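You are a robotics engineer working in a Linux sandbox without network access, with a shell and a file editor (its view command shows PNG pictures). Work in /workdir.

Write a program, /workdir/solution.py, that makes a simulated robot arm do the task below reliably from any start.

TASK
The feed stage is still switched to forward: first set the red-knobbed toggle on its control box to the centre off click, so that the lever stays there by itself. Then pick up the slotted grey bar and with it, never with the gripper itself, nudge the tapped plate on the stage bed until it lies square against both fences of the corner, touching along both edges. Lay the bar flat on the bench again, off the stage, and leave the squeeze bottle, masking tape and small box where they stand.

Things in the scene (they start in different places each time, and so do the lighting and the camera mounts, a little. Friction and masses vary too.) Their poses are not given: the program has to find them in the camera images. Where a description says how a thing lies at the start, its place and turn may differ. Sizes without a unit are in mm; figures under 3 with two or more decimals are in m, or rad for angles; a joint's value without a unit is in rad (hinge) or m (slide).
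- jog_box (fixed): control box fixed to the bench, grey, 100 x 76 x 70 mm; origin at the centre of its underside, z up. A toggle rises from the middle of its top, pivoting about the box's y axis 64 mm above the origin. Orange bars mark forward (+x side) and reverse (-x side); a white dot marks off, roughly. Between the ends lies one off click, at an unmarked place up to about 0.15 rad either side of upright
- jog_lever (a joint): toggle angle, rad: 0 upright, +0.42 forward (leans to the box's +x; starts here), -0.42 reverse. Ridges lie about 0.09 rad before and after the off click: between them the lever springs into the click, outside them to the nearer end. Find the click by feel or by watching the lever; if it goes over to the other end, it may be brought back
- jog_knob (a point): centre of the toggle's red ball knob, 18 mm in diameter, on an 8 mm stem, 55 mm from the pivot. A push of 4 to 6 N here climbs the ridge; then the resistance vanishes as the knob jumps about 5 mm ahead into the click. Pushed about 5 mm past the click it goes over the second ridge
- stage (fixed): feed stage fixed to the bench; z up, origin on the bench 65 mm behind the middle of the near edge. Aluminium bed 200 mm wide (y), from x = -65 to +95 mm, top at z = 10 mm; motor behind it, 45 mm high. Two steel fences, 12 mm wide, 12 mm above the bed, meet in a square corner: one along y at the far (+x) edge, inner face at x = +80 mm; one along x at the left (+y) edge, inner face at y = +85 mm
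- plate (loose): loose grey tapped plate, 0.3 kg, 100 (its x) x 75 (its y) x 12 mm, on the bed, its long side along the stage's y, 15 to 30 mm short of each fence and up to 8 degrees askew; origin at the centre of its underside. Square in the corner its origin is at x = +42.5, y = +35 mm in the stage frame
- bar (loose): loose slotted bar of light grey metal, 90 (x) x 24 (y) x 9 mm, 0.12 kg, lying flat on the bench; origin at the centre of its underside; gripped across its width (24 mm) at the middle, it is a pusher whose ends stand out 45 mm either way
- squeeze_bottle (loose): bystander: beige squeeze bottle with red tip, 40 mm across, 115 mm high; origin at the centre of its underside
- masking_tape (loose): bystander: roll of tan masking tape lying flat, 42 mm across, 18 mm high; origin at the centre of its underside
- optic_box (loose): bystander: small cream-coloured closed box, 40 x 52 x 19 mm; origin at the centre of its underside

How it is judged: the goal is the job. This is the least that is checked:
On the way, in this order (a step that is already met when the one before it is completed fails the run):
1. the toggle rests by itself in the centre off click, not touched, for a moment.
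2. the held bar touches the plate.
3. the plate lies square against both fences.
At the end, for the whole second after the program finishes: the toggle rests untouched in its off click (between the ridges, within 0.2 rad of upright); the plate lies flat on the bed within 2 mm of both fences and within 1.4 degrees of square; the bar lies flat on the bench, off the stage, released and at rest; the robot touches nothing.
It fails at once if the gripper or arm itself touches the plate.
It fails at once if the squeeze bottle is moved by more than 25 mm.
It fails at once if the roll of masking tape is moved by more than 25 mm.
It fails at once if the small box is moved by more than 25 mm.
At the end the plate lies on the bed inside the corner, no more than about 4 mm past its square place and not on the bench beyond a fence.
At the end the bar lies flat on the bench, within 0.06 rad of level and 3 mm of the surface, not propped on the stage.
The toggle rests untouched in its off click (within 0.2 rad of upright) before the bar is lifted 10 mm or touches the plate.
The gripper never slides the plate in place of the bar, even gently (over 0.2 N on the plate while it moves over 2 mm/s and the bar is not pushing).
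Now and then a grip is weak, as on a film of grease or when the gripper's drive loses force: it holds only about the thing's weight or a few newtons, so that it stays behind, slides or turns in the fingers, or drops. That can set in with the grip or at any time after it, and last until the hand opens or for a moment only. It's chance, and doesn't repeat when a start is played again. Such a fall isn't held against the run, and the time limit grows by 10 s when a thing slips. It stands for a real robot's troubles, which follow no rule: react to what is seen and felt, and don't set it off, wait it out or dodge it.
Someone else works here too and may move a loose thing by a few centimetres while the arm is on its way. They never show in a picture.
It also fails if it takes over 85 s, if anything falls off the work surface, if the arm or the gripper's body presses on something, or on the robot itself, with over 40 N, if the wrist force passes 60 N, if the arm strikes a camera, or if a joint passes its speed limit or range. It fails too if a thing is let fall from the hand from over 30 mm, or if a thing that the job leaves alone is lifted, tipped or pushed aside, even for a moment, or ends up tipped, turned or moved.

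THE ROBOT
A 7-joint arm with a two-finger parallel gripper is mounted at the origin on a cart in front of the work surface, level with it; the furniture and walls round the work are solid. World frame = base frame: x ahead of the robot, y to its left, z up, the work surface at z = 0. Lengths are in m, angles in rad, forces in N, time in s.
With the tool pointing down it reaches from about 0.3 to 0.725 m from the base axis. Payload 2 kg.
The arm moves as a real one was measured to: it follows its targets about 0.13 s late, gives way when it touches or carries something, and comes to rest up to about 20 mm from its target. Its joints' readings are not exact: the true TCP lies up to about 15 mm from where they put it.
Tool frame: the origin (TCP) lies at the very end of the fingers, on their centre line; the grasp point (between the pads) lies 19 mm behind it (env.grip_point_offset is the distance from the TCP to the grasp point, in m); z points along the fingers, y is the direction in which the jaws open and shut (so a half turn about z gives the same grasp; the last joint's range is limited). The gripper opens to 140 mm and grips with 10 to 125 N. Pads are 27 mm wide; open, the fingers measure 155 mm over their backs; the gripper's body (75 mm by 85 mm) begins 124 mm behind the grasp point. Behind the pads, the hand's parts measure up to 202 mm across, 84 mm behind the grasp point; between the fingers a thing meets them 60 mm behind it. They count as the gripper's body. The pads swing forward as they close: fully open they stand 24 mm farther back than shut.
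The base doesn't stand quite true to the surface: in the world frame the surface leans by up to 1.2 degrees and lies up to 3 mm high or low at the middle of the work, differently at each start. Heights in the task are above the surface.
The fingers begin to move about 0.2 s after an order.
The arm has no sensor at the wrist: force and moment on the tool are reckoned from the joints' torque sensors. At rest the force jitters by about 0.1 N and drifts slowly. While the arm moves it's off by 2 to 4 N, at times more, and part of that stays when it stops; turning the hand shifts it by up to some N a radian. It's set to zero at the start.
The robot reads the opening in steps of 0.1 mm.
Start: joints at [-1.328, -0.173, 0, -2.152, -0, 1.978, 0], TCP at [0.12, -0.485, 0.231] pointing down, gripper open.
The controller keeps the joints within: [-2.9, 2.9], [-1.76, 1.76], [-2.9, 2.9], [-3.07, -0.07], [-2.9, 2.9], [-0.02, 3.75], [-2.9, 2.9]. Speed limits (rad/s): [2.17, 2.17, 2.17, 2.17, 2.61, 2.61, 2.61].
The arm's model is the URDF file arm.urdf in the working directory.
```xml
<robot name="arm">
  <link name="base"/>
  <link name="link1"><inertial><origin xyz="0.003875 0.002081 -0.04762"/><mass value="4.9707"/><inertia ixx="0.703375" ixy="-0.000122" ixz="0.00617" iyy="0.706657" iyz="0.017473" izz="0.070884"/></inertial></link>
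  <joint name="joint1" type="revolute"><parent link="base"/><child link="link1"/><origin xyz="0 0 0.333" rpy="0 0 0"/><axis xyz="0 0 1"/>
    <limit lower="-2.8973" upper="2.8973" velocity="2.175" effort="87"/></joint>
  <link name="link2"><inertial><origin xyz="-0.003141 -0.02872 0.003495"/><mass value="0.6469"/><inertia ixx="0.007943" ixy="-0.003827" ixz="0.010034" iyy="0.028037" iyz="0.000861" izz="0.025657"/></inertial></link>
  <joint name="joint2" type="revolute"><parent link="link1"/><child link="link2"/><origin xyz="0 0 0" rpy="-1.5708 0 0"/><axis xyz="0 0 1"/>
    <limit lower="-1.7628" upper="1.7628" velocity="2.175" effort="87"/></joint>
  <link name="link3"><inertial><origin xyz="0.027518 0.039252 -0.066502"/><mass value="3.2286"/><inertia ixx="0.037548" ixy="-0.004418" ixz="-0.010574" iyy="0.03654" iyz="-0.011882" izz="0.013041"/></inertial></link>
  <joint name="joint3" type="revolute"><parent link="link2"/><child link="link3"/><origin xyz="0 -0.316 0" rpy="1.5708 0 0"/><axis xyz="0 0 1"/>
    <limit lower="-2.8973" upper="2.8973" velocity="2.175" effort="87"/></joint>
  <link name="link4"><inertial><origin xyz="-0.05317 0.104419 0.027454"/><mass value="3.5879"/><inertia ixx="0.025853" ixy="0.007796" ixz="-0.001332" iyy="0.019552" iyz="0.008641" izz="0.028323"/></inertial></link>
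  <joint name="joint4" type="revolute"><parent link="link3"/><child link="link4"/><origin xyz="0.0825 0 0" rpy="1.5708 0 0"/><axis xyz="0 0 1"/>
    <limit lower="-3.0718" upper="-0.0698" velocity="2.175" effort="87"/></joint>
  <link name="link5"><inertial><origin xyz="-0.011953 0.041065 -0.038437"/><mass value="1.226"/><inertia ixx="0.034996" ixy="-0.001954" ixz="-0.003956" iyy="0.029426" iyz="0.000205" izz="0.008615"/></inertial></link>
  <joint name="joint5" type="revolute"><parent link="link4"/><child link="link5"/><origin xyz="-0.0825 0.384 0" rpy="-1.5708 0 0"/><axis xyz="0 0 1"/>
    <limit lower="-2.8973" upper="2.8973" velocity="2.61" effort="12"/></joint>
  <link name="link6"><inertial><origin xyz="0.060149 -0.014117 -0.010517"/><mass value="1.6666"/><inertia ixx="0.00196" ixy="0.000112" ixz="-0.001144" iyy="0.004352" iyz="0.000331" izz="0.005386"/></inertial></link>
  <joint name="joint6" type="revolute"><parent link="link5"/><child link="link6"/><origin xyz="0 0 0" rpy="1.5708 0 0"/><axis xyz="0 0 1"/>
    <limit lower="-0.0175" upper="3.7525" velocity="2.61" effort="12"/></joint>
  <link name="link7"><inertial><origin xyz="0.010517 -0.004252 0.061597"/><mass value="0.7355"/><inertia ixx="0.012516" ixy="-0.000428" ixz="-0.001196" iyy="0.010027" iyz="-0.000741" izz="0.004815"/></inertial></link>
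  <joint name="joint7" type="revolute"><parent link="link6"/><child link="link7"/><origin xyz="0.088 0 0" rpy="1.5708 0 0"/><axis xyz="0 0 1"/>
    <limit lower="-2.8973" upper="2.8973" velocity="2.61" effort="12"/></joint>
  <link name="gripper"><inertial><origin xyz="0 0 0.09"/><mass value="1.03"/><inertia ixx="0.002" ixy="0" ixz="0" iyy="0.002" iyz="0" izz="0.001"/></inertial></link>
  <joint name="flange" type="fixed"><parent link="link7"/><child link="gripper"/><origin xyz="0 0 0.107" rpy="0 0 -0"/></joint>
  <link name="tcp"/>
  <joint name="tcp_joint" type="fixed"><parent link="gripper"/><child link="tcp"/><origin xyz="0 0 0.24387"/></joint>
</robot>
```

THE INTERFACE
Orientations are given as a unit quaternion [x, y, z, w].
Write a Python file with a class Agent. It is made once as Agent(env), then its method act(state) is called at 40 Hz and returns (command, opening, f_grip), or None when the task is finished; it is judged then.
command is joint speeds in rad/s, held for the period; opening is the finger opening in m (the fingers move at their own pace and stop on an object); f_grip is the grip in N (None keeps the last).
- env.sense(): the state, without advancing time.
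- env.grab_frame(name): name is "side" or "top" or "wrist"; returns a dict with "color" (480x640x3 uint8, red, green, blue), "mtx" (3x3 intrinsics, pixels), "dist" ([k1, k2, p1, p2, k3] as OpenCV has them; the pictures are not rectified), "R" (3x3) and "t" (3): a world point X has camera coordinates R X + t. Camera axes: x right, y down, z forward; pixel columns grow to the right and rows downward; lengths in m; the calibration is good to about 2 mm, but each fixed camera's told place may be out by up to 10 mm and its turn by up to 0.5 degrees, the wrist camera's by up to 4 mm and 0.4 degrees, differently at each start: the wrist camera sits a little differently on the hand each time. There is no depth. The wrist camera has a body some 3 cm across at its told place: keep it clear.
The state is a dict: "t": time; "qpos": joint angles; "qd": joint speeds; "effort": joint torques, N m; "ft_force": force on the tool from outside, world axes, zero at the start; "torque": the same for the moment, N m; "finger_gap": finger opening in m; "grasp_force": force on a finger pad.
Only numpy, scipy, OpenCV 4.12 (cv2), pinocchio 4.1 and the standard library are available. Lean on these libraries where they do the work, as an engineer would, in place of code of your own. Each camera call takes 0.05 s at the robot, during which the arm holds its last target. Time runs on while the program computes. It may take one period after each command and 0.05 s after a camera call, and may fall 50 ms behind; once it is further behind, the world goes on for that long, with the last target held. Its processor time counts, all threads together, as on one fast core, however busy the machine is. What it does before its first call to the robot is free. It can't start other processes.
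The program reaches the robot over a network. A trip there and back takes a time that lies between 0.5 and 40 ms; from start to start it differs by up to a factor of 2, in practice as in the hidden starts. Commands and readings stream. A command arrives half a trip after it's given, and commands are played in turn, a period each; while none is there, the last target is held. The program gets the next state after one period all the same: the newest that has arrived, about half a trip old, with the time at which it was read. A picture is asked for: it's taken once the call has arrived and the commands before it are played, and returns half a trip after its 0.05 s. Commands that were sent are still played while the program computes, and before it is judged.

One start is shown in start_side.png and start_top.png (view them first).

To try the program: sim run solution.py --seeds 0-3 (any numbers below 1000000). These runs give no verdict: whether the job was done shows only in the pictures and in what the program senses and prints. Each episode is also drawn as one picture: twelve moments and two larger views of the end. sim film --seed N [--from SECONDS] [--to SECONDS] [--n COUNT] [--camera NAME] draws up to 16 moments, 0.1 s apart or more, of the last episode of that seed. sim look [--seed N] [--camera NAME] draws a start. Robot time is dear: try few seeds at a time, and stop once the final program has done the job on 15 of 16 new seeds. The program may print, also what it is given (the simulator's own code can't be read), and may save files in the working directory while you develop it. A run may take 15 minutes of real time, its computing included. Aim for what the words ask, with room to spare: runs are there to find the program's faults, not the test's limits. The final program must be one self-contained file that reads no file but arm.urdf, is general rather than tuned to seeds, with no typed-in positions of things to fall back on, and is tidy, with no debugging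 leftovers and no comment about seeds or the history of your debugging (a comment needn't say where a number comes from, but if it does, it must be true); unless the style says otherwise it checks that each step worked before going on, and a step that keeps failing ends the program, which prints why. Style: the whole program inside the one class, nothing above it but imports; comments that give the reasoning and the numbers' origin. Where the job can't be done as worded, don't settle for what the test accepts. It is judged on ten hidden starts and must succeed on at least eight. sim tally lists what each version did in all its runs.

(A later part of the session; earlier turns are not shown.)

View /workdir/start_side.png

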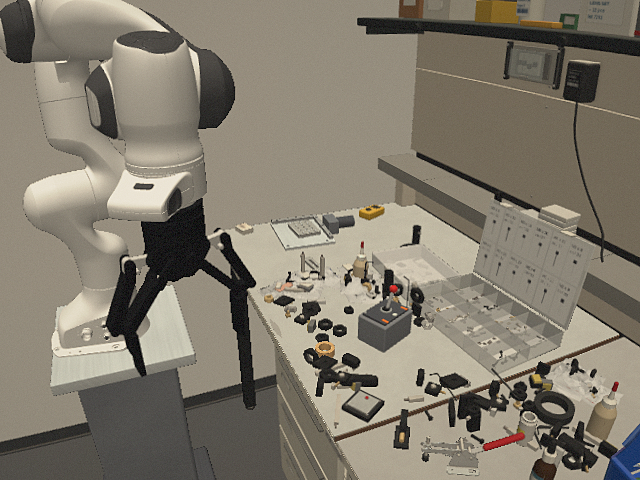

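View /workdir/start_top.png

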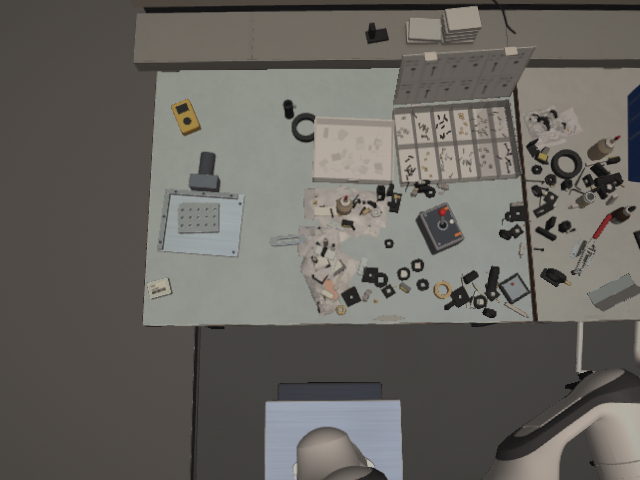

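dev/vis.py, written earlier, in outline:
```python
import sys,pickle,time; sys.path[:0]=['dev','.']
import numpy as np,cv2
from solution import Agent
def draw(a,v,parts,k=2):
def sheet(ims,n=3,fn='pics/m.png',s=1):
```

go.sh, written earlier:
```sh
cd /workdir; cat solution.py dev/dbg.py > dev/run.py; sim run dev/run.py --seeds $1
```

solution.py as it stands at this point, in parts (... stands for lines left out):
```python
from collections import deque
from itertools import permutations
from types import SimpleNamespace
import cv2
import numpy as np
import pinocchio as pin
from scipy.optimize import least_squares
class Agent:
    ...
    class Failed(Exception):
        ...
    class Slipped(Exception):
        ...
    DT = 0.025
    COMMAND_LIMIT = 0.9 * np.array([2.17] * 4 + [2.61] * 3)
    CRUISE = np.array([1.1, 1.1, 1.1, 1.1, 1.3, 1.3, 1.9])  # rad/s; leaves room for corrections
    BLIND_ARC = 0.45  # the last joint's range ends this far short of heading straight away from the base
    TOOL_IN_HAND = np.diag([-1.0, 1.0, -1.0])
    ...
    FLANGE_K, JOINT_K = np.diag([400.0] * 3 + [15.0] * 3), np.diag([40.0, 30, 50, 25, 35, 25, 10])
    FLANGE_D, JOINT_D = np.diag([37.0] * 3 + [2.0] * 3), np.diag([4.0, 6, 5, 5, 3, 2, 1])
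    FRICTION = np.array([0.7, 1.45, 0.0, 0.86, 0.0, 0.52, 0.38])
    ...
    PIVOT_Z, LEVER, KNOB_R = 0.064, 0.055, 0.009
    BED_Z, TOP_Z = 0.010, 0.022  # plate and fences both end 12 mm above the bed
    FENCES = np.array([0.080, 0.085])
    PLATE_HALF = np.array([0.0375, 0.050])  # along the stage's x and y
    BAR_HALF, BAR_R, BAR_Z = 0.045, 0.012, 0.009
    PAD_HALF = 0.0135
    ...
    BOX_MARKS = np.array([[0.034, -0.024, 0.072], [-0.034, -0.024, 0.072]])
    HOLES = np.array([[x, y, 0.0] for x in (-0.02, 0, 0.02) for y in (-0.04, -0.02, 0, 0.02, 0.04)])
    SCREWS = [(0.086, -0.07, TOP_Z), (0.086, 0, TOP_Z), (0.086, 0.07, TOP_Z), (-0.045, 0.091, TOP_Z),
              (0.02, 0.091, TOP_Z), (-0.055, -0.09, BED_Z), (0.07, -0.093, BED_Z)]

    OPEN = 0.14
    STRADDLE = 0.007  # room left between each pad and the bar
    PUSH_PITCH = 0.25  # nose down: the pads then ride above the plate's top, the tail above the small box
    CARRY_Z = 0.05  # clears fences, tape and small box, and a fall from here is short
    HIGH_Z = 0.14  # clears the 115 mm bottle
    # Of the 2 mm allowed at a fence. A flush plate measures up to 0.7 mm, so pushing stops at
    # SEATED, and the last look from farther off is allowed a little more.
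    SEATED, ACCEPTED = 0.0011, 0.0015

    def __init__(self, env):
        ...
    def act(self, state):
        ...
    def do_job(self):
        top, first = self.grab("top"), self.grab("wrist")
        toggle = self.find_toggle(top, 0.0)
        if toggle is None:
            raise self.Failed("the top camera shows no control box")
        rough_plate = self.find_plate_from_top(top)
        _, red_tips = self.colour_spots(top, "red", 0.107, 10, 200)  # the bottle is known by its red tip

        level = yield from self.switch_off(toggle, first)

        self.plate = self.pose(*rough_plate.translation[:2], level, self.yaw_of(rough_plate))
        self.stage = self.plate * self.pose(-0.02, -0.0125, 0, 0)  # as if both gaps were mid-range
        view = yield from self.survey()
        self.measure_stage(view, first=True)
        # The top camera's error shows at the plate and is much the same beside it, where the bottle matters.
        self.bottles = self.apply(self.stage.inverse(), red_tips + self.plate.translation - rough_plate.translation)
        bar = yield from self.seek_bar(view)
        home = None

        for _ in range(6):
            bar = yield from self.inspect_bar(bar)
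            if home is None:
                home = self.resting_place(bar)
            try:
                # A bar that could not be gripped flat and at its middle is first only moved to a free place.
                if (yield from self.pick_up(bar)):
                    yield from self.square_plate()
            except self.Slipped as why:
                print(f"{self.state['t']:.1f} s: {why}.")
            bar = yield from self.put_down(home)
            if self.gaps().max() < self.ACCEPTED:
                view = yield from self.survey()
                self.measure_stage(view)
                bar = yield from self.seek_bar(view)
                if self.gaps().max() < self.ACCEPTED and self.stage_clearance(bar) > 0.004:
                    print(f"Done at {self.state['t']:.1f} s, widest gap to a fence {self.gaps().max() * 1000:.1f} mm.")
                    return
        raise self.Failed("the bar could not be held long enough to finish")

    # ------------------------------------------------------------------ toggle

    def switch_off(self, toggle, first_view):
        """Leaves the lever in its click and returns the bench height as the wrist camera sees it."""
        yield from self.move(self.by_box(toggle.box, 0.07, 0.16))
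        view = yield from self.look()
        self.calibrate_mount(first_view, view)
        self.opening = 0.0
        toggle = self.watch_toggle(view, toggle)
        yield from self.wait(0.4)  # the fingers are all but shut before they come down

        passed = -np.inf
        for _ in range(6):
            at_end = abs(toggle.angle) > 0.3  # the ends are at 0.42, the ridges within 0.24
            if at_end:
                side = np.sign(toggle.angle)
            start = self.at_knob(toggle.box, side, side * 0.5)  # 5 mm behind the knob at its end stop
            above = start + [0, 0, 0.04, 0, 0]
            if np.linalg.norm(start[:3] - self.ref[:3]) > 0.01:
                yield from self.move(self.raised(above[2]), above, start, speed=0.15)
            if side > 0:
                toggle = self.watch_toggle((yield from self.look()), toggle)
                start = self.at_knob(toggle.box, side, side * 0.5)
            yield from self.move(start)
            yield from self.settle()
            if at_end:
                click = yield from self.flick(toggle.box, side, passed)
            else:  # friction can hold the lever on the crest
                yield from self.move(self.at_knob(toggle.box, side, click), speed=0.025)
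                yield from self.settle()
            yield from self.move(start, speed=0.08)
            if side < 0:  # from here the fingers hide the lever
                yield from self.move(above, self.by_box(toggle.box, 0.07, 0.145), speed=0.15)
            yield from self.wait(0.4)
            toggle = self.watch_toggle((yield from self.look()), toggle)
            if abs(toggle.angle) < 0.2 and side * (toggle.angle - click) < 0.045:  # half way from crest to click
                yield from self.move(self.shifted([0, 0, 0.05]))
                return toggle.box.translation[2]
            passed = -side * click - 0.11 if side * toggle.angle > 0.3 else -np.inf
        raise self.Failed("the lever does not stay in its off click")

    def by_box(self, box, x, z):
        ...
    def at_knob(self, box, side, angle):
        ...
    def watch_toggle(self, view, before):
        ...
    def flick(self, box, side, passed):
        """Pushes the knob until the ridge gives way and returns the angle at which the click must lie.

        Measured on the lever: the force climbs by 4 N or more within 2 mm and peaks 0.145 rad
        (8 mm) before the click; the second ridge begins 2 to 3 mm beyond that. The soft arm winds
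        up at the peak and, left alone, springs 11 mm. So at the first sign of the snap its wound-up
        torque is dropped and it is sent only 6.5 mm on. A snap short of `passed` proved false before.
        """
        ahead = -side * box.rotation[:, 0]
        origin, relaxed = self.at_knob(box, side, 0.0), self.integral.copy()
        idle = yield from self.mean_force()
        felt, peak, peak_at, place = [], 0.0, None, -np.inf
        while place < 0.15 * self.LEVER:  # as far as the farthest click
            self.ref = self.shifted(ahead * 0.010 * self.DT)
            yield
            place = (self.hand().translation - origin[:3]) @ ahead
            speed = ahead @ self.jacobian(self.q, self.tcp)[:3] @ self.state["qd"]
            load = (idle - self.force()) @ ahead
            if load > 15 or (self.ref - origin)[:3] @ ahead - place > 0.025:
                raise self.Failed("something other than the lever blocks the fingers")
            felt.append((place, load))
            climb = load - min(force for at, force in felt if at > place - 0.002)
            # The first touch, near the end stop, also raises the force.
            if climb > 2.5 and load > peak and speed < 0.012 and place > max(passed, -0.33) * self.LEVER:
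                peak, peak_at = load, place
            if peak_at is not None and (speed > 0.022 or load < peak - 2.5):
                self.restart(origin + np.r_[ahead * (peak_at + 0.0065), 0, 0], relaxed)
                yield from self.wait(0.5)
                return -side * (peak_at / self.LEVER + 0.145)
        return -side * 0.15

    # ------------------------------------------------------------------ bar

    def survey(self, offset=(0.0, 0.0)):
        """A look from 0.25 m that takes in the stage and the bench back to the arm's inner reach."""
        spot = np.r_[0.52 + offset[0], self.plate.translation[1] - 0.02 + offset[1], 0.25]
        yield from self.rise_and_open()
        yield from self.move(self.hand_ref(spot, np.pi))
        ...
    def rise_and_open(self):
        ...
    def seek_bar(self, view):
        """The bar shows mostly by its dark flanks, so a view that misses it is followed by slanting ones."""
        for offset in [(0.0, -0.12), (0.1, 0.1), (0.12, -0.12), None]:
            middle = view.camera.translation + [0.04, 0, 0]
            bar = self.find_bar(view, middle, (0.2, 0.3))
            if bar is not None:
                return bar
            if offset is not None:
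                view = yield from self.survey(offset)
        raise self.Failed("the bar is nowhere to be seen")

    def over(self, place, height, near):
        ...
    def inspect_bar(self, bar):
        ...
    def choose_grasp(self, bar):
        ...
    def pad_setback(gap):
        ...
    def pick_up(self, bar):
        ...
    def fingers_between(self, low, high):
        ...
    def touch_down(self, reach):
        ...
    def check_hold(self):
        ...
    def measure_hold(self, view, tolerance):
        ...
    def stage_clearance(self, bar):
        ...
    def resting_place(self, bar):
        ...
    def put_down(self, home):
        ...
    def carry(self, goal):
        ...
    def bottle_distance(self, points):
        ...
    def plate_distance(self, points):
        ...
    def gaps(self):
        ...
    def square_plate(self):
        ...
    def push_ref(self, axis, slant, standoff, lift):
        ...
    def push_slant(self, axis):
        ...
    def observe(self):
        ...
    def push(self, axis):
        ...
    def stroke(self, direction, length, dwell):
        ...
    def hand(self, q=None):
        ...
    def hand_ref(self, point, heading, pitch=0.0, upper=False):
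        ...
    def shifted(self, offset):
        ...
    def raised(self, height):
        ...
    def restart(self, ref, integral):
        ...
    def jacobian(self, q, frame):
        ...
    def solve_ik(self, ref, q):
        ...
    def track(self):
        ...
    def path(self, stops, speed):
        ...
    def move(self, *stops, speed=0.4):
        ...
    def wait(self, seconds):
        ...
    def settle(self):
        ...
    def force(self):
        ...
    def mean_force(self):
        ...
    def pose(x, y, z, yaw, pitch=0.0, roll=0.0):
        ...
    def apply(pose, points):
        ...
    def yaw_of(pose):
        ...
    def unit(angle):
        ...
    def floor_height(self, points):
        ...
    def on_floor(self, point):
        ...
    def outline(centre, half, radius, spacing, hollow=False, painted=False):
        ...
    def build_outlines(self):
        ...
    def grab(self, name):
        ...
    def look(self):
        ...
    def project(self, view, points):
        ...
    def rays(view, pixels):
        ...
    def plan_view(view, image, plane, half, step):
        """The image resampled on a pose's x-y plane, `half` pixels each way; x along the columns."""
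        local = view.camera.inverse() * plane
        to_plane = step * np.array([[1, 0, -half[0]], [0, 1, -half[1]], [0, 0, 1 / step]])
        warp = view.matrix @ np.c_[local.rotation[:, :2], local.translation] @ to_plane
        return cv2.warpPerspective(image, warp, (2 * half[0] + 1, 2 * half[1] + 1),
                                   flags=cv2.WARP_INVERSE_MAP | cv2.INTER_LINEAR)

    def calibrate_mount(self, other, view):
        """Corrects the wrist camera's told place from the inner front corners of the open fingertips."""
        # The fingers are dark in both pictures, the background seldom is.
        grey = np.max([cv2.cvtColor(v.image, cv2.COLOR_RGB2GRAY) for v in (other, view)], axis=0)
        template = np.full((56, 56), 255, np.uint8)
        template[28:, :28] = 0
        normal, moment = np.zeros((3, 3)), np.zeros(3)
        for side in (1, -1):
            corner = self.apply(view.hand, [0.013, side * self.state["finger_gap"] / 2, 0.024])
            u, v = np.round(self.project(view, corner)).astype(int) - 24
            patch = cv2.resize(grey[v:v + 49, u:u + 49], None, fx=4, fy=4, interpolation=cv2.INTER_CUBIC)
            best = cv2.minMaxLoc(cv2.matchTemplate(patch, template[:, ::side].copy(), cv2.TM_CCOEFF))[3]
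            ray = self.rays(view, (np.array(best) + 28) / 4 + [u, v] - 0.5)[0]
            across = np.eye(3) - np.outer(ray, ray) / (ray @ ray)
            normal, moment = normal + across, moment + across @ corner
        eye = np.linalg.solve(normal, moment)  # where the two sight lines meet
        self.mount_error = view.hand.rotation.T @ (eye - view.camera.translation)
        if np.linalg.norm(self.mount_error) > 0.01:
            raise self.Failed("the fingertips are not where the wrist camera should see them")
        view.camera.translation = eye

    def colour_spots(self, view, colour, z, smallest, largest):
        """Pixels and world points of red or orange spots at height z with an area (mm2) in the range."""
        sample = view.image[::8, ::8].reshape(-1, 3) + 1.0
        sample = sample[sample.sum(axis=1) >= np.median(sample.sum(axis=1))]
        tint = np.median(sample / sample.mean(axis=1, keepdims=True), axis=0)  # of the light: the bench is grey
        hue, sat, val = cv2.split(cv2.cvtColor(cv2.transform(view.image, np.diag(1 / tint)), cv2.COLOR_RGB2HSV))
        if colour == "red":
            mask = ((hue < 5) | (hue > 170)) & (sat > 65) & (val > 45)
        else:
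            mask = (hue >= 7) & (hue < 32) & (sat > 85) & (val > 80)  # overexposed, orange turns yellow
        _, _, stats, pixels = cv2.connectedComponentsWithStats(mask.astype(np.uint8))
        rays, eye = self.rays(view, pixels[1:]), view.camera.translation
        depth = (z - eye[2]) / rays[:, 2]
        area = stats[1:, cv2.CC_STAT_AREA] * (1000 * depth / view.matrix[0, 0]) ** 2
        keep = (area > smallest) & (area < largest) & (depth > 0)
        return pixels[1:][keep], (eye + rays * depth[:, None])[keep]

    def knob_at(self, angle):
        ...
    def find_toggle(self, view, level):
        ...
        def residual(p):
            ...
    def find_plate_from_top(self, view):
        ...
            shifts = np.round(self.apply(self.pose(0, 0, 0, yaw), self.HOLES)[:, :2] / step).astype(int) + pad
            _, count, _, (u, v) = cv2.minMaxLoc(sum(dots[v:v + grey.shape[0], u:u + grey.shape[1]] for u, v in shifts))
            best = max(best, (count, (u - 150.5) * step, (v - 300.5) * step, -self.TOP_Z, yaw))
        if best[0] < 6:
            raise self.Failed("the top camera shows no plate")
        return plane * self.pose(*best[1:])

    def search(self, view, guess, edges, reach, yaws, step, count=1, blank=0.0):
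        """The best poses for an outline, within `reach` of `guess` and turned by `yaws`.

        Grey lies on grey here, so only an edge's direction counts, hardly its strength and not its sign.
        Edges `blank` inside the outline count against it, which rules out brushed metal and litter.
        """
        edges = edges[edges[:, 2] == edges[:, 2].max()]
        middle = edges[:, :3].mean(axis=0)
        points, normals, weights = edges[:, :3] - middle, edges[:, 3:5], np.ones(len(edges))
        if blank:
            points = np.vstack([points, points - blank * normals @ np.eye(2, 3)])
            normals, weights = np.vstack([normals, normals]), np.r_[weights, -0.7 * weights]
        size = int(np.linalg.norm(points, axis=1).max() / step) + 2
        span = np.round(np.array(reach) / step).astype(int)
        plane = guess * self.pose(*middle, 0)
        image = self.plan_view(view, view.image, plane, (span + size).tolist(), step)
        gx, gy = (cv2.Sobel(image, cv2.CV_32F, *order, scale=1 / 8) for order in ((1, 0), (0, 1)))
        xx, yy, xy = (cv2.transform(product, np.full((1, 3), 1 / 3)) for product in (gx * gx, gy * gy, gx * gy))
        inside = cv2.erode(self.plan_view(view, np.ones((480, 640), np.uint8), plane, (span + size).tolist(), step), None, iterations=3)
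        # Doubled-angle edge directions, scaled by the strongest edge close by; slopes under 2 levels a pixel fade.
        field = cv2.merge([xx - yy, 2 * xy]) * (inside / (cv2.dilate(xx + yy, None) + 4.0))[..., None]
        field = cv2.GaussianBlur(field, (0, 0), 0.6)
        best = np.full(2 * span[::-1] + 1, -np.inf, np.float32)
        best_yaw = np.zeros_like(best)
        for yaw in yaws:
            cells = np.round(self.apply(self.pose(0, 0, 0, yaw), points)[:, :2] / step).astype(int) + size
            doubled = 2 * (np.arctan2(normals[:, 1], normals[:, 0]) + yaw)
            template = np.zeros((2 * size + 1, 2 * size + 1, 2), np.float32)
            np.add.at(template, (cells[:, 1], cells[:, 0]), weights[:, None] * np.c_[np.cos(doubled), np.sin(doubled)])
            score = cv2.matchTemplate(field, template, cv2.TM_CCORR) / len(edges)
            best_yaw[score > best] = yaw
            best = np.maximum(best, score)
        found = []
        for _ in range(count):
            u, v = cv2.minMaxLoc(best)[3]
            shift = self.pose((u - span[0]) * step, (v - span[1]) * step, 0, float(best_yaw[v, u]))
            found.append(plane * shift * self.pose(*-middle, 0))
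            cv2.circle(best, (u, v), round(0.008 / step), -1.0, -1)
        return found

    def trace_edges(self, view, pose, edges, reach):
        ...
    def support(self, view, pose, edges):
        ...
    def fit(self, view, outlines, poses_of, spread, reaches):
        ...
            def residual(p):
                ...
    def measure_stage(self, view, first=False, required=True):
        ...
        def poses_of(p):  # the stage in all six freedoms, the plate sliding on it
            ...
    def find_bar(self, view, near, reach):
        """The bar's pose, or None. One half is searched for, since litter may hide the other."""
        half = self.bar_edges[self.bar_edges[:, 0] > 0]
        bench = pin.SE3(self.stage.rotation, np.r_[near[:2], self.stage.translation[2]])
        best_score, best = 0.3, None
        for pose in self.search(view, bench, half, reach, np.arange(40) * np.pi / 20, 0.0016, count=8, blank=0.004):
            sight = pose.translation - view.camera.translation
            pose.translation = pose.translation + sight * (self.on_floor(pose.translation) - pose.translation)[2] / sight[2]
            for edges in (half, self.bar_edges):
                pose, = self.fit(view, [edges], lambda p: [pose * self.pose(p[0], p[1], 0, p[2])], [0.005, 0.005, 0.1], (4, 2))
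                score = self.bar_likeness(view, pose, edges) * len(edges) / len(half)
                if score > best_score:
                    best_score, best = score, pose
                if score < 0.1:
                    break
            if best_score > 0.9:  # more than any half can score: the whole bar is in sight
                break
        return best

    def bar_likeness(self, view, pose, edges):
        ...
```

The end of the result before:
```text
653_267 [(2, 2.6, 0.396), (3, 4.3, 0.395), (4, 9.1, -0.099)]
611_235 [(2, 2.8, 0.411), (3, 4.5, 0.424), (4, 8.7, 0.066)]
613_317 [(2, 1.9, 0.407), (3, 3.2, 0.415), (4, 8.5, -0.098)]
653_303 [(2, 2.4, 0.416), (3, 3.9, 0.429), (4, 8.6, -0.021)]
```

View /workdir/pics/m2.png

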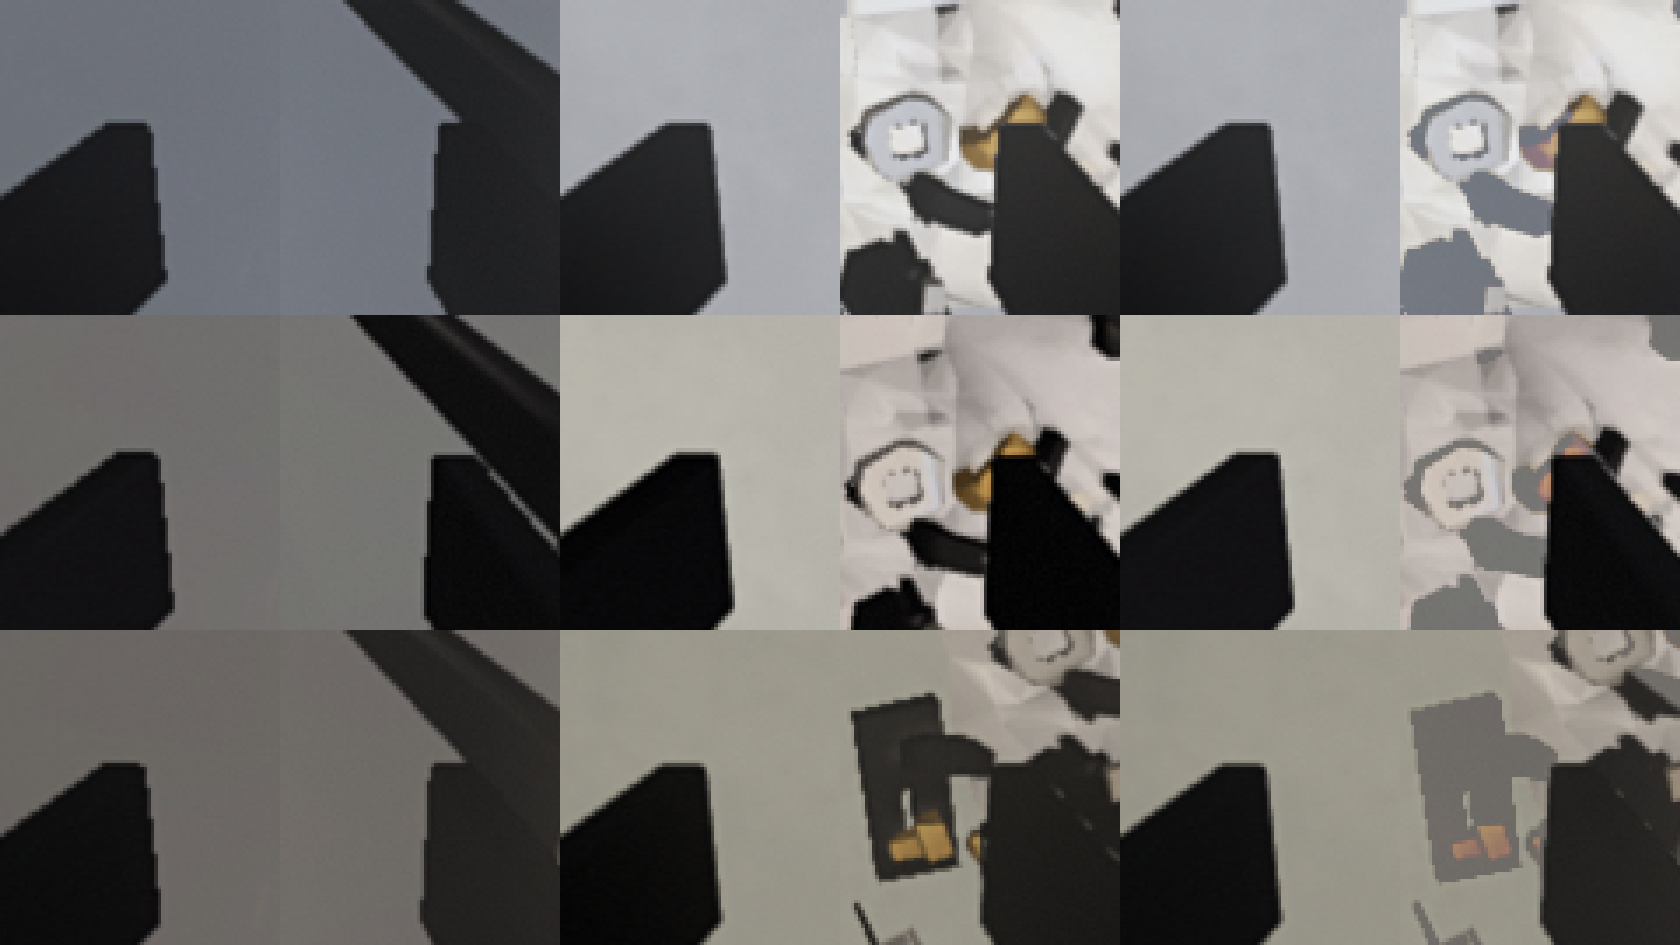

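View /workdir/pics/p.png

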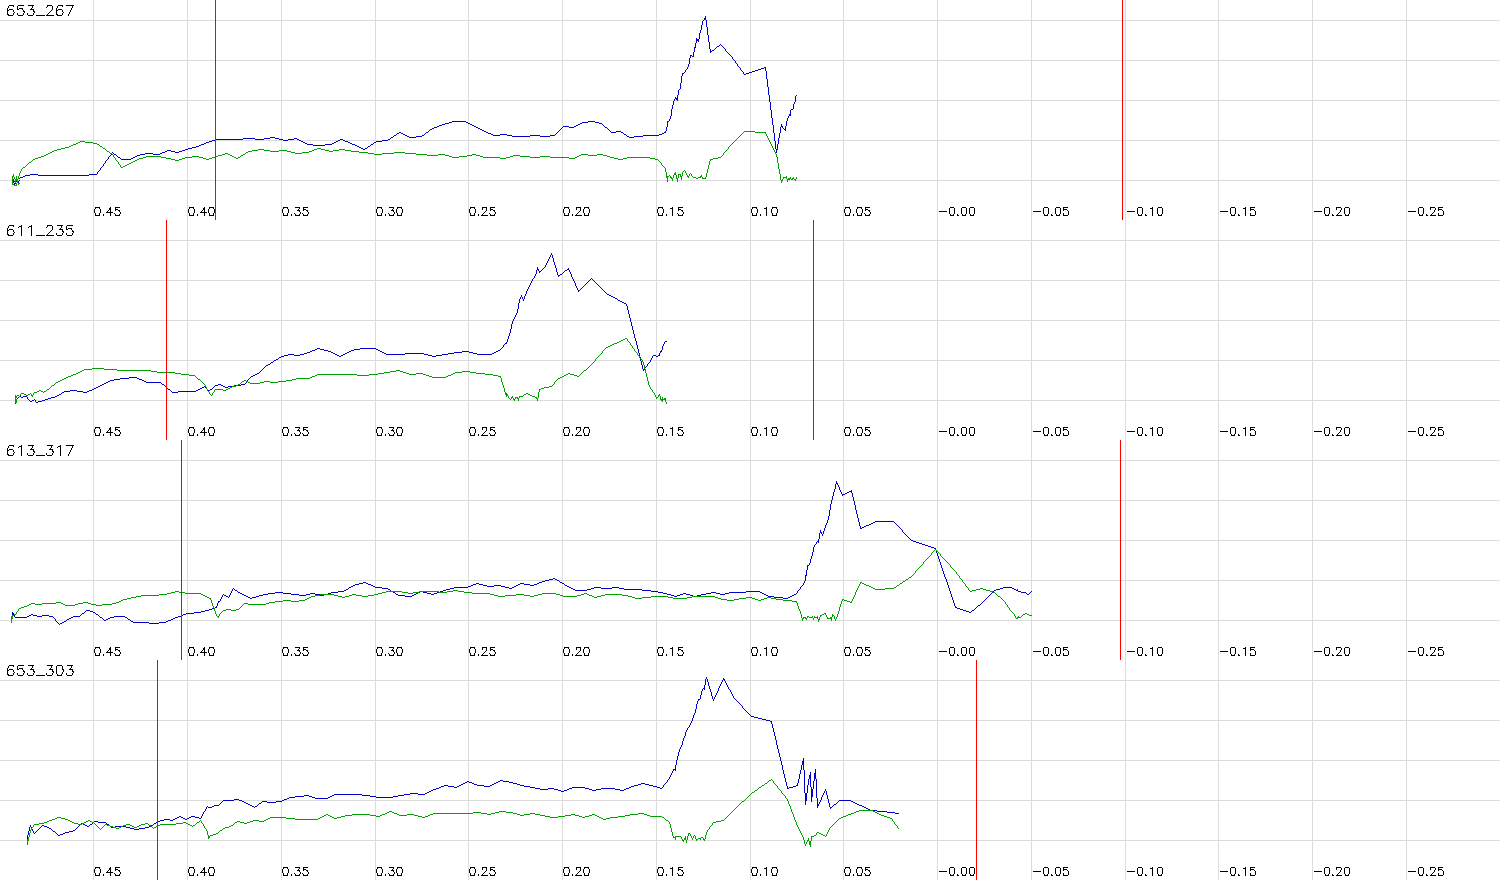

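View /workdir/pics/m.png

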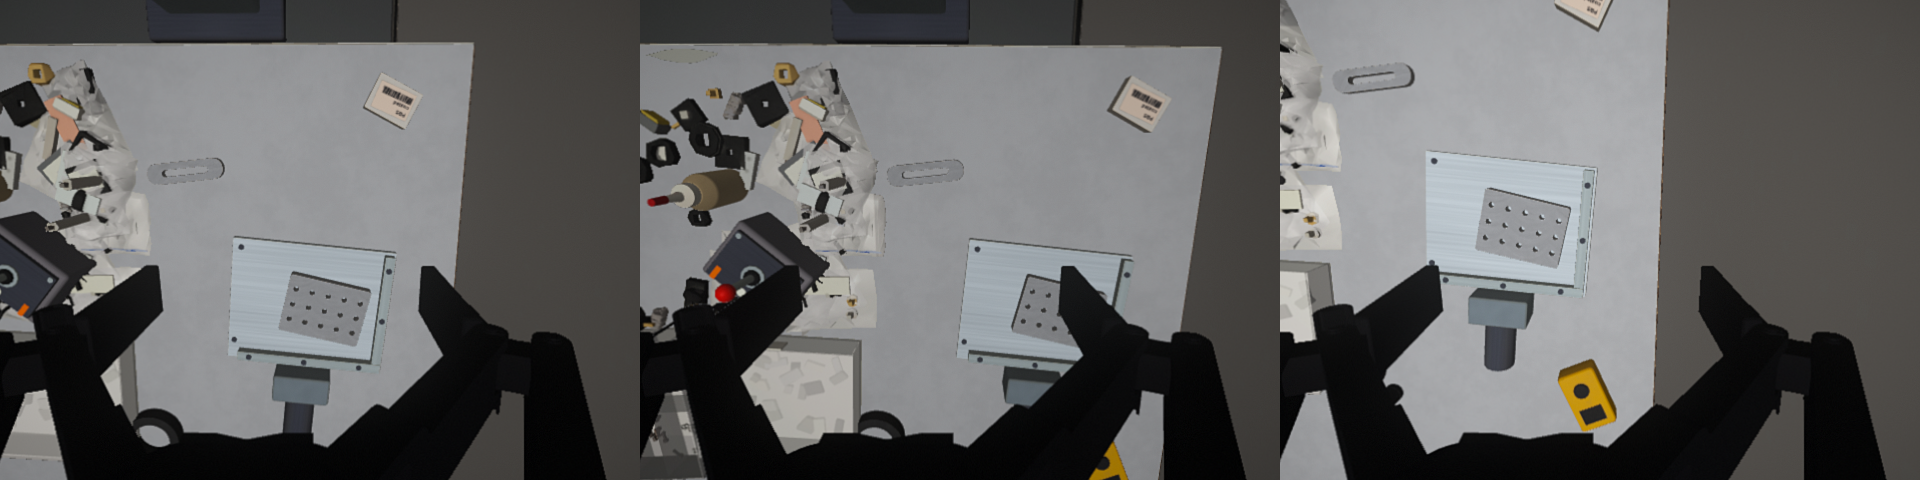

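```bash
cd /workdir; python - <<'E'
s=open('solution.py').read()
def R(a,b):
    global s
    assert s.count(a)==1,a
    s=s.replace(a,b)
def B(a,b,new):
    global s
    i,j=s.index(a),s.index(b); assert i<j
    s=s[:i]+new+s[j:]
B("    def calibrate_mount(","    def colour_spots(",'''    def calibrate_mount(self, view):
        """Corrects the wrist camera's told place by the open fingertips, whose place in the hand is known."""
        gap = self.state["finger_gap"]
        z = self.pad_setback(gap)
        inner = [[x, side * gap / 2, z, 0, side, 1] for side in (1, -1) for x in np.linspace(-0.011, 0.011, 12)]
        front = [[0.013, side * (gap / 2 + y), z, -1, 0, 1] for side in (1, -1) for y in np.linspace(0.001, 0.005, 8)]
        tips = np.array(inner + front)  # like painted marks, they are dark on the side the normal points to
        rough = self.search(view, view.hand, tips, (0.008, 0.008), [0.0], 0.0008)[0]
        seen, = self.fit(view, [tips], lambda p: [rough * self.pose(*p, 0)], [0.005] * 3, (6, 3, 2))
        self.mount_error = -(view.hand.inverse() * seen).translation
        if self.support(view, seen, tips).mean() < 0.75 or np.linalg.norm(self.mount_error) > 0.009:
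            raise self.Failed("the fingertips are not where the wrist camera should see them")

''')
R('''        top, first = self.grab("top"), self.grab("wrist")
''','''        self.calibrate_mount(self.grab("wrist"))
        top = self.grab("top")
''')
R("self.switch_off(toggle, first)","self.switch_off(toggle)")
R("def switch_off(self, toggle, first_view)","def switch_off(self, toggle)")
R('''        yield from self.move(self.by_box(toggle.box, 0.07, 0.16))
        view = yield from self.look()
        self.calibrate_mount(first_view, view)
        self.opening = 0.0
        toggle = self.watch_toggle(view, toggle)
        yield from self.wait(0.4)  # the fingers are all but shut before they come down
''','''        self.opening = 0.0
        yield from self.move(self.by_box(toggle.box, 0.08, 0.16))
        yield from self.fingers_between(0.0, 0.002)
        toggle = self.watch_toggle((yield from self.look()), toggle)
''')
B("        felt, peak, peak_at, place =","    # ------------------------------------------------------------------ bar",'''
        def sense():
            place = (self.hand().translation - origin[:3]) @ ahead
            speed = ahead @ self.jacobian(self.q, self.tcp)[:3] @ self.state["qd"]
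            return place, speed, (idle - self.force()) @ ahead

        felt, peak, peak_at = [], 0.0, None
        while True:
            self.ref = self.shifted(ahead * 0.010 * self.DT)
            yield
            place, speed, load = sense()
            if place > 0.15 * self.LEVER:  # as far as the farthest click, and no ridge was felt
                return -side * 0.15
            if load > 15 or (self.ref - origin)[:3] @ ahead - place > 0.025:
                raise self.Failed("something other than the lever blocks the fingers")
            felt.append((place, load))
            climb = load - min(force for at, force in felt if at > place - 0.002)
            # The first touch, near the end stop, also raises the force.
            if climb > 2.5 and load > peak and speed < 0.012 and place > max(passed, -0.33) * self.LEVER:
                peak, peak_at = load, place
            if peak_at is not None and (speed > 0.022 or load < peak - 2.5):
                break

        self.restart(origin + np.r_[ahead * (peak_at + 0.0065), 0, 0], relaxed)
        for _ in range(round(2.0 / self.DT)):  # braked early, the arm stalls on the crest and snaps once more
            yield
            place, speed, _ = sense()
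            if speed > 0.022:
                self.integral = relaxed
            if place > peak_at + 0.0055:
                break
        self.integral = relaxed
        yield from self.wait(0.15)
        return -side * (peak_at / self.LEVER + 0.145)

''')
R("the pads then ride above the plate's top, the tail above the small box","the pads then ride level with the plate's top, the tail above the small box")
open('solution.py','w').write(s)
E
cat > dev/t_cal.py <<'E'
import sys,glob; sys.path.insert(0,'dev')
from vis import *
a=Agent(None); a.state={'finger_gap':.14}
for fn in sorted(glob.glob('dev/data/r_*.pkl')):
    fr=pickle.load(open(fn,'rb'))[1]; v=[f for f in fr if f.hand is not None][0]; sup=a.support; q=[]
    a.support=lambda *x:(q.append(sup(*x).mean()),sup(*x))[1]
    try: a.calibrate_mount(v)
    except Exception as e: print('FAIL',e)
    a.support=sup
    old=fr[-1].hand.inverse().act(fr[-1].camera.translation)-v.hand.inverse().act(v.camera.translation)
    print(fn,(a.mount_error*1e3).round(1),np.round(q,2),'run used',(old*1e3).round(1))
E
python dev/t_cal.py
cat > dev/t_bar.py <<'E'
import sys,glob; sys.path.insert(0,'dev')
from vis import *
import pinocchio as pin, inspect, solution
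src=open('solution.py').read()
def variant(*subs):
    s=src
    for x,y in subs: assert x in s,x; s=s.replace(x,y)
    ns={}; exec(s,ns); return ns['Agent'](None)
D=[]
a=Agent(None)
for fn in sorted(glob.glob('dev/data/r_*.pkl')):
    log,fr,tr,calls=pickle.load(open(fn,'rb')); cs=[c for c in calls if c[0]=='bar']
    for k,c in enumerate(cs):
        t=next((d[-1] for d in cs[k:] if d[-1] is not None),None)
        if t is not None: D.append((fn[11:-4],c[1],fr[c[1]],c[2],c[4],c[5],t))
def ev(a,step=.0016,blank=.004,n=40):
    half=a.bar_edges[a.bar_edges[:,0]>0]; ranks=[]; t0=time.time()
    for tag,i,v,st,near,reach,t in D:
        if reach[0]<.15: continue
        c=a.search(v,pin.SE3(st.rotation,np.r_[near[:2],st.translation[2]]),half,reach,np.arange(n)*2*np.pi/n,step,count=40,blank=blank)
        ok=[k for k,p in enumerate(c) if np.linalg.norm((p.translation-t.translation)[:2])<.011 and abs(np.sin(a.yaw_of(p)-a.yaw_of(t)))<.15]
        ranks.append(ok[0] if ok else 99)
    return ranks,round((time.time()-t0)/len(ranks),2)
if __name__=='__main__':
    print([(d[0],d[1]) for d in D if d[5][0]>.15])
    print('base',ev(a)); print('step1.2',ev(a,.0012)); print('noblank',ev(a,blank=0))
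    print('floor1',ev(variant(('None) + 4.0','None) + 1.0'))))
    print('floor1 1.2',ev(variant(('None) + 4.0','None) + 1.0')),.0012))
    print('w1',ev(variant(('-0.7 * weights','-1.0 * weights'))))
    print('ends',ev(variant(('np.ones(len(edges))\n        if blank:','np.ones(len(edges))\n        if blank:\n            weights = 1 + 2 * np.abs(normals[:, 0])'))))
    print('ends floor1 1.2',ev(variant(('None) + 4.0','None) + 1.0'),('np.ones(len(edges))\n        if blank:','np.ones(len(edges))\n        if blank:\n            weights = 1 + 2 * np.abs(normals[:, 0])')),.0012))
E
python dev/t_bar.py
```

```text
dev/data/r_513_109.pkl [-0.7  1.9  1.9] [1.] run used [-0.6  1.9  1.4]
dev/data/r_523_335.pkl [ 0.9 -1.9 -2.6] [1.] run used [ 0.8 -1.8 -3.2]
dev/data/r_545_327.pkl [-0.1  2.2 -0.8] [0.95] run used [ 0. -0.  0.]
dev/data/r_565_131.pkl [ 1.6  1.1 -0.7] [1.] run used [0. 0. 0.]
dev/data/r_605_229.pkl [-2.9  0.6 -0.7] [0.98] run used [-2.8  0.6 -1.2]
dev/data/r_611_235.pkl [ 2.4 -2.3  1.9] [1.] run used [ 2.6 -2.3  1.7]
dev/data/r_613_317.pkl [ 1.3 -0.7 -0.6] [1.] run used [ 1.2 -0.7 -1.1]
dev/data/r_639_241.pkl [3.1 2.1 1.7] [1.] run used [0. 0. 0.]
dev/data/r_647_297.pkl [2.9 1.3 0.7] [1.] run used [3.2 1.3 0.7]
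dev/data/r_653_267.pkl [-1.  -0.1 -2.7] [0.98] run used [ 2.7 -0.5 -3.8]
dev/data/r_653_303.pkl [ 0.2  2.7 -1.6] [0.98] run used [ 0.2  2.7 -2.1]
dev/data/r_659_209.pkl [-0.2 -3.4 -2.6] [1.] run used [ 0.1 -3.4 -2.8]
[('513_109', 5), ('513_109', 17), ('523_335', 5), ('523_335', 15), ('605_229', 5), ('605_229', 15), ('611_235', 5), ('611_235', 21), ('613_317', 5), ('613_317', 17), ('647_297', 5), ('647_297', 15), ('653_267', 5), ('653_267', 17), ('653_303', 5), ('653_303', 6), ('653_303', 7), ('653_303', 18), ('659_209', 5), ('659_209', 18)]
base ([0, 0, 0, 0, 6, 0, 0, 0, 0, 0, 0, 0, 0, 0, 12, 16, 0, 7, 0, 0], 0.45)
step1.2 ([0, 0, 0, 0, 9, 0, 0, 0, 10, 3, 0, 0, 0, 0, 16, 13, 0, 11, 0, 12], 0.71)
noblank ([0, 0, 0, 0, 1, 0, 0, 0, 0, 0, 0, 1, 0, 0, 13, 15, 0, 13, 0, 0], 0.45)
floor1 ([0, 0, 0, 0, 16, 0, 1, 0, 6, 3, 0, 1, 0, 0, 16, 19, 0, 8, 0, 1], 0.53)
floor1 1.2 ([0, 0, 0, 0, 33, 0, 0, 0, 21, 7, 1, 0, 0, 1, 33, 23, 0, 12, 0, 24], 0.65)
w1 ([0, 0, 1, 0, 12, 0, 1, 0, 3, 2, 0, 0, 0, 1, 16, 19, 0, 10, 0, 0], 0.46)
ends ([0, 0, 0, 0, 3, 0, 0, 0, 0, 0, 0, 0, 0, 0, 1, 1, 0, 0, 0, 0], 0.46)
ends floor1 1.2 ([0, 0, 0, 0, 6, 0, 0, 0, 2, 2, 0, 0, 0, 1, 1, 7, 0, 1, 0, 2], 0.7)
```

```bash
cd /workdir; cat > dev/t_bar2.py <<'E'
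import sys; sys.path.insert(0,'dev')
from t_bar import *
for k,fl,bw,step in [(2,4,.3,.0016),(4,4,.3,.0016),(4,4,.7,.0016),(4,9,.5,.0016),(2,9,.4,.0016),(4,4,.4,.002),(8,4,.4,.0016),(4,4,0,.0016)]:
    a=variant(('None) + 4.0','None) + %f'%fl),('-0.7 * weights','-%f * weights'%bw),('np.ones(len(edges))\n        if blank:','np.ones(len(edges))\n        if blank:\n            weights = 1 + %f * np.abs(normals[:, 0])'%k))
    print(k,fl,bw,step,ev(a,step))
E
python dev/t_bar2.py
```

```text
2 4 0.3 0.0016 ([0, 0, 0, 0, 0, 0, 0, 0, 0, 0, 0, 0, 0, 0, 0, 1, 0, 0, 0, 0], 0.48)
4 4 0.3 0.0016 ([0, 0, 0, 0, 0, 0, 0, 0, 0, 0, 0, 0, 0, 0, 0, 1, 0, 0, 0, 0], 0.53)
4 4 0.7 0.0016 ([0, 0, 0, 0, 3, 0, 0, 0, 0, 0, 0, 0, 0, 0, 0, 2, 0, 0, 0, 0], 0.46)
4 9 0.5 0.0016 ([0, 0, 0, 0, 1, 0, 0, 0, 0, 0, 0, 0, 0, 0, 0, 2, 0, 0, 0, 0], 0.45)
2 9 0.4 0.0016 ([0, 0, 0, 0, 0, 0, 0, 0, 0, 0, 0, 0, 0, 0, 0, 1, 0, 0, 0, 0], 0.44)
4 4 0.4 0.002 ([0, 0, 0, 0, 0, 0, 0, 0, 0, 0, 0, 0, 1, 0, 0, 0, 0, 0, 0, 0], 0.23)
8 4 0.4 0.0016 ([0, 0, 0, 0, 2, 1, 0, 0, 0, 0, 0, 0, 0, 0, 0, 2, 0, 0, 0, 0], 0.51)
4 4 0 0.0016 ([0, 0, 0, 0, 0, 0, 0, 0, 0, 0, 0, 0, 0, 0, 0, 2, 0, 0, 0, 0], 0.49)
```

```bash
cd /workdir; python - <<'E'
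s=open('solution.py').read()
def R(a,b):
    global s
    assert s.count(a)==1,a
    s=s.replace(a,b)
def B(a,b,new):
    global s
    i,j=s.index(a),s.index(b); assert i<j
    s=s[:i]+new+s[j:]
B("    def search(","        size = int(np.linalg.norm(points",'''    def search(self, view, guess, edges, reach, yaws, step, count=1, weights=1.0):
        """The best poses for an outline's top level, within `reach` of `guess` and turned by `yaws`.

        Grey lies on grey here, so only an edge's direction counts, hardly its strength and not its sign.
        """
        edges = edges[edges[:, 2] == edges[:, 2].max()]
        middle = edges[:, :3].mean(axis=0)
        points = edges[:, :3] - middle
''')
R("np.arctan2(normals[:, 1], normals[:, 0]) + yaw)","np.arctan2(edges[:, 4], edges[:, 3]) + yaw)")
R("weights[:, None] * np.c_[np.cos(doubled), np.sin(doubled)])","np.c_[weights * np.cos(doubled), weights * np.sin(doubled)])")
R("cv2.TM_CCORR) / len(edges)","cv2.TM_CCORR)")
R("round(0.008 / step), -1.0, -1)","round(0.008 / step), -1e6, -1)")
R('''        for pose in self.search(view, bench, half, reach, np.arange(40) * np.pi / 20, 0.0016, count=8, blank=0.004):
''','''        # Fences and brushed metal offer straight edges too, so the rounded ends count more, and
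        # edges in the middle of the bar's 8 mm wide face count against a match.
        pattern = np.vstack([half, half - 0.004 * half[:, 3:5] @ np.eye(2, 6)])
        weights = np.outer([1.0, -0.3], 1 + 3 * np.abs(half[:, 3])).ravel()
        for pose in self.search(view, bench, pattern, reach, np.arange(40) * np.pi / 20, 0.0018, 10, weights):
''')
R("[(0.0, -0.12), (0.1, 0.1), (0.12, -0.12), None]","[(0.1, 0.06), (0.1, -0.14), (-0.06, -0.08), None]")
open('solution.py','w').write(s)
E
python - <<'E'
import sys; sys.path.insert(0,'dev')
from t_bar import *
for tag,i,v,st,near,reach,t in D:
    a.stage=st; a.plate=st*a.pose(.02,.01,0,0); b=a.find_bar(v,near,reach)
    print((tag,i,None if b is None else round(1e3*np.linalg.norm((b.translation-t.translation)[:2]))),end=' ')
E
for s in 9 11 14; do bash dev/go.sh $s; done > dev/o2.txt;  bash dev/go.sh 19-21 >> dev/o2.txt; grep -vE "hold|stroke|stage|mount|drawn|printed| run$" dev/o2.txt | cut -c1-190
```

```text
('513_109', 5, 0) ('513_109', 6, 0) ('513_109', 7, 0) ('513_109', 8, 0) ('513_109', 9, 0) ('513_109', 17, 0) ('523_335', 5, 0) ('523_335', 6, 0) ('523_335', 7, 0) ('523_335', 15, 0) ('605_229', 5, 0) ('605_229', 6, 0) ('605_229', 7, 0) ('605_229', 15, 0) ('611_235', 5, 0) ('611_235', 6, 0) ('611_235', 7, 0) ('611_235', 21, 0) ('613_317', 5, 0) ('613_317', 6, 0) ('613_317', 7, 0) ('613_317', 17, 0) ('647_297', 5, 0) ('647_297', 6, 0) ('647_297', 7, 0) ('647_297', 15, 0) ('653_267', 5, 0) ('653_267', 6, 0) ('653_267', 7, 0) ('653_267', 17, 0) ('653_303', 5, 3) ('653_303', 6, 5) ('653_303', 7, 0) ('653_303', 8, 0) ('653_303', 9, 0) ('653_303', 18, 0) ('659_209', 5, 0) ('659_209', 6, 0) ('659_209', 7, 0) ('659_209', 18, 0) seed 9: ran (44.0 s, 0.96 s of it while the program computed)
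  peaks (forces smoothed over 0.04 s; joint_speed as a share of its limit): {'wrist_N': 8.36, 'joint_speed': 0.76}; upsets: ['bar was moved 22 mm at 10.8 s']
    tag 545_327
    2.0 toggle [ 479.3 -181.7    4.1] 0.427
    3.0 toggle [ 479.1 -182.     4.2] 0.432
    6.0 flick click 0.092 farthest 0.135
    7.0 toggle [ 479.1 -181.8    5.3] 0.096
    9.2 bar 5 (array([551.1, 157.1,   1.1]), -0.26) [1.35, 0.68]
    11.7 bar 6 (array([532.5, 143.1,   1.8]), 2.89) [1.03, 0.46]
    13.3 bar 7 (array([531.5, 142.6,   1.8]), 2.87) [0.93, 0.51]
    14.6 touch 3.5 expected 1.8
    16.3 s: the grip on the bar has given way.
    17.6 touch 11.3 expected 1.8
    19.5 bar 9 (array([533.7, 144. ,   1.9]), -0.25) [1.21, 0.37]
    21.0 bar 10 (array([533.1, 143.6,   1.9]), 2.91) [1.24, 0.61]
    22.4 touch 3.5 expected 1.9
    40.1 touch 5.9 expected 2.3
    42.4 bar 20 (array([532.5, 147.7,   0.8]), -0.25) [1.36, 0.68]
    Done at 42.4 s, widest gap to a fence 0.2 mm.
seed 11: ran (36.63 s, 0.76 s of it while the program computed)
  peaks (forces smoothed over 0.04 s; joint_speed as a share of its limit): {'wrist_N': 11.12, 'joint_speed': 0.78}
    tag 639_241
    1.9 toggle [ 490.  -164.5    2.5] 0.390
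    2.9 toggle [ 489.2 -164.7    2.6] 0.392
    6.8 flick click -0.091 farthest -0.052
    8.1 toggle [ 489.4 -165.1    1.1] -0.096
    10.1 bar 5 (array([505.6, 178. ,   1.5]), -1.57) [1.39, 0.71]
    11.8 bar 6 (array([501.9, 176. ,   3. ]), 1.58) [1.14, 0.58]
    13.3 bar 7 (array([502.5, 174.8,   3. ]), 1.58) [1.46, 0.73]
    14.8 touch 1.6 expected 3.0
    32.6 touch 4.5 expected 2.4
    35.1 bar 17 (array([506. , 180.8,   1.3]), -1.57) [1.39, 0.73]
    Done at 35.1 s, widest gap to a fence 0.3 mm.
seed 14: ran (36.9 s, 0.83 s of it while the program computed)
  peaks (forces smoothed over 0.04 s; joint_speed as a share of its limit): {'wrist_N': 10.6, 'joint_speed': 0.76}
    tag 565_131
    1.9 toggle [ 497.5 -210.     4.6] 0.388
    2.9 toggle [ 496.8 -209.8    5.6] 0.394
    6.8 flick click 0.025 farthest 0.069
    7.9 toggle [ 496.7 -209.9    5.3] 0.039
    10.2 bar 5 (array([497.3, 270.3,   3.9]), -0.26) [1.39, 0.75]
    12.5 bar 6 (array([493.7, 272.5,   4.2]), 2.89) [1.31, 0.6]
    14.0 bar 7 (array([493.6, 271.4,   4.2]), 2.88) [1.14, 0.66]
    15.4 touch 3.5 expected 4.1
    33.1 touch 7.6 expected 4.3
    35.2 bar 17 (array([498.2, 272.2,   5.5]), -0.25) [1.42, 0.7]
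    Done at 35.2 s, widest gap to a fence 0.5 mm.
seed 19: ran (36.57 s, 0.78 s of it while the program computed)
  peaks (forces smoothed over 0.04 s; joint_speed as a share of its limit): {'wrist_N': 9.63, 'joint_speed': 0.77}
    tag 637_265
    2.0 toggle [ 435.8 -118.1   -2.2] 0.396
    3.2 toggle [ 435.7 -118.3    0.5] 0.397
    6.6 flick click 0.010 farthest 0.046
    7.7 toggle [ 435.7 -118.4    0.9] 0.001
    9.6 bar 5 (array([472.4, 217.2,   8.5]), -2.61) [1.32, 0.71]
    10.7 bar 6 (array([471.5, 215.7,   9.3]), 0.53) [1.45, 0.7]
    12.1 bar 7 (array([471.3, 214.4,   9.4]), 0.53) [1.27, 0.63]
    13.7 touch 6.5 expected 9.3
    33.0 touch 9.2 expected 9.0
    34.9 bar 17 (array([472.8, 218.8,   8.5]), -2.62) [1.28, 0.65]
    Done at 34.9 s, widest gap to a fence 0.3 mm.
seed 20: ran (39.68 s, 0.86 s of it while the program computed)
  peaks (forces smoothed over 0.04 s; joint_speed as a share of its limit): {'wrist_N': 10.41, 'joint_speed': 0.79}; upsets: ['bar was moved 26 mm at 12.3 s']
    tag 585_241
    2.0 toggle [ 488.7 -141.1    5.5] 0.381
    3.0 toggle [ 488.  -141.     4.4] 0.390
    8.5 flick click -0.151 farthest -0.107
    9.8 toggle [ 487.9 -141.2    4.5] -0.158
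    11.8 bar 5 (array([454.8, 312. ,   4.7]), 2.44) [1.36, 0.71, 0.31, 0.27]
    13.8 bar 6 (array([429.8, 329.3,   3.5]), 2.43) [1.28, 0.51]
    15.3 bar 7 (array([429.5, 327.6,   3.6]), 2.43) [1.26, 0.58]
    16.8 touch 1.6 expected 3.5
    35.9 touch 6.4 expected 4.2
    38.0 bar 17 (array([435.3, 331.8,   4.4]), 2.43) [0.9, 0.45, 0.22, 0.2]
    Done at 38.0 s, widest gap to a fence 0.7 mm.
seed 21: ran (38.16 s, 0.89 s of it while the program computed)
  peaks (forces smoothed over 0.04 s; joint_speed as a share of its limit): {'wrist_N': 10.24, 'joint_speed': 0.76}
    tag 667_225
    2.2 toggle [501.4 -85.2   5.1] 0.427
    3.3 toggle [501.4 -85.6   5.8] 0.429
    7.6 flick click -0.078 farthest -0.034
    8.8 toggle [501.3 -85.8   5.1] -0.075
    10.5 bar 5 (array([408.4, 165.1,   4.4]), -0.81) [1.19, 0.64]
    12.6 bar 6 (array([406.4, 163.7,   4.4]), -0.79) [0.83, 0.79, 0.47, 0.41]
    14.6 bar 7 (array([406.3, 163.3,   4.3]), 2.33) [0.98, 0.7]
    15.9 touch 6.5 expected 4.3
    34.3 touch 9.7 expected 3.4
    36.5 bar 16 (array([408.6, 167.5,   3.4]), -0.79) [1.28, 0.61]
    Done at 36.5 s, widest gap to a fence 0.4 mm.
```

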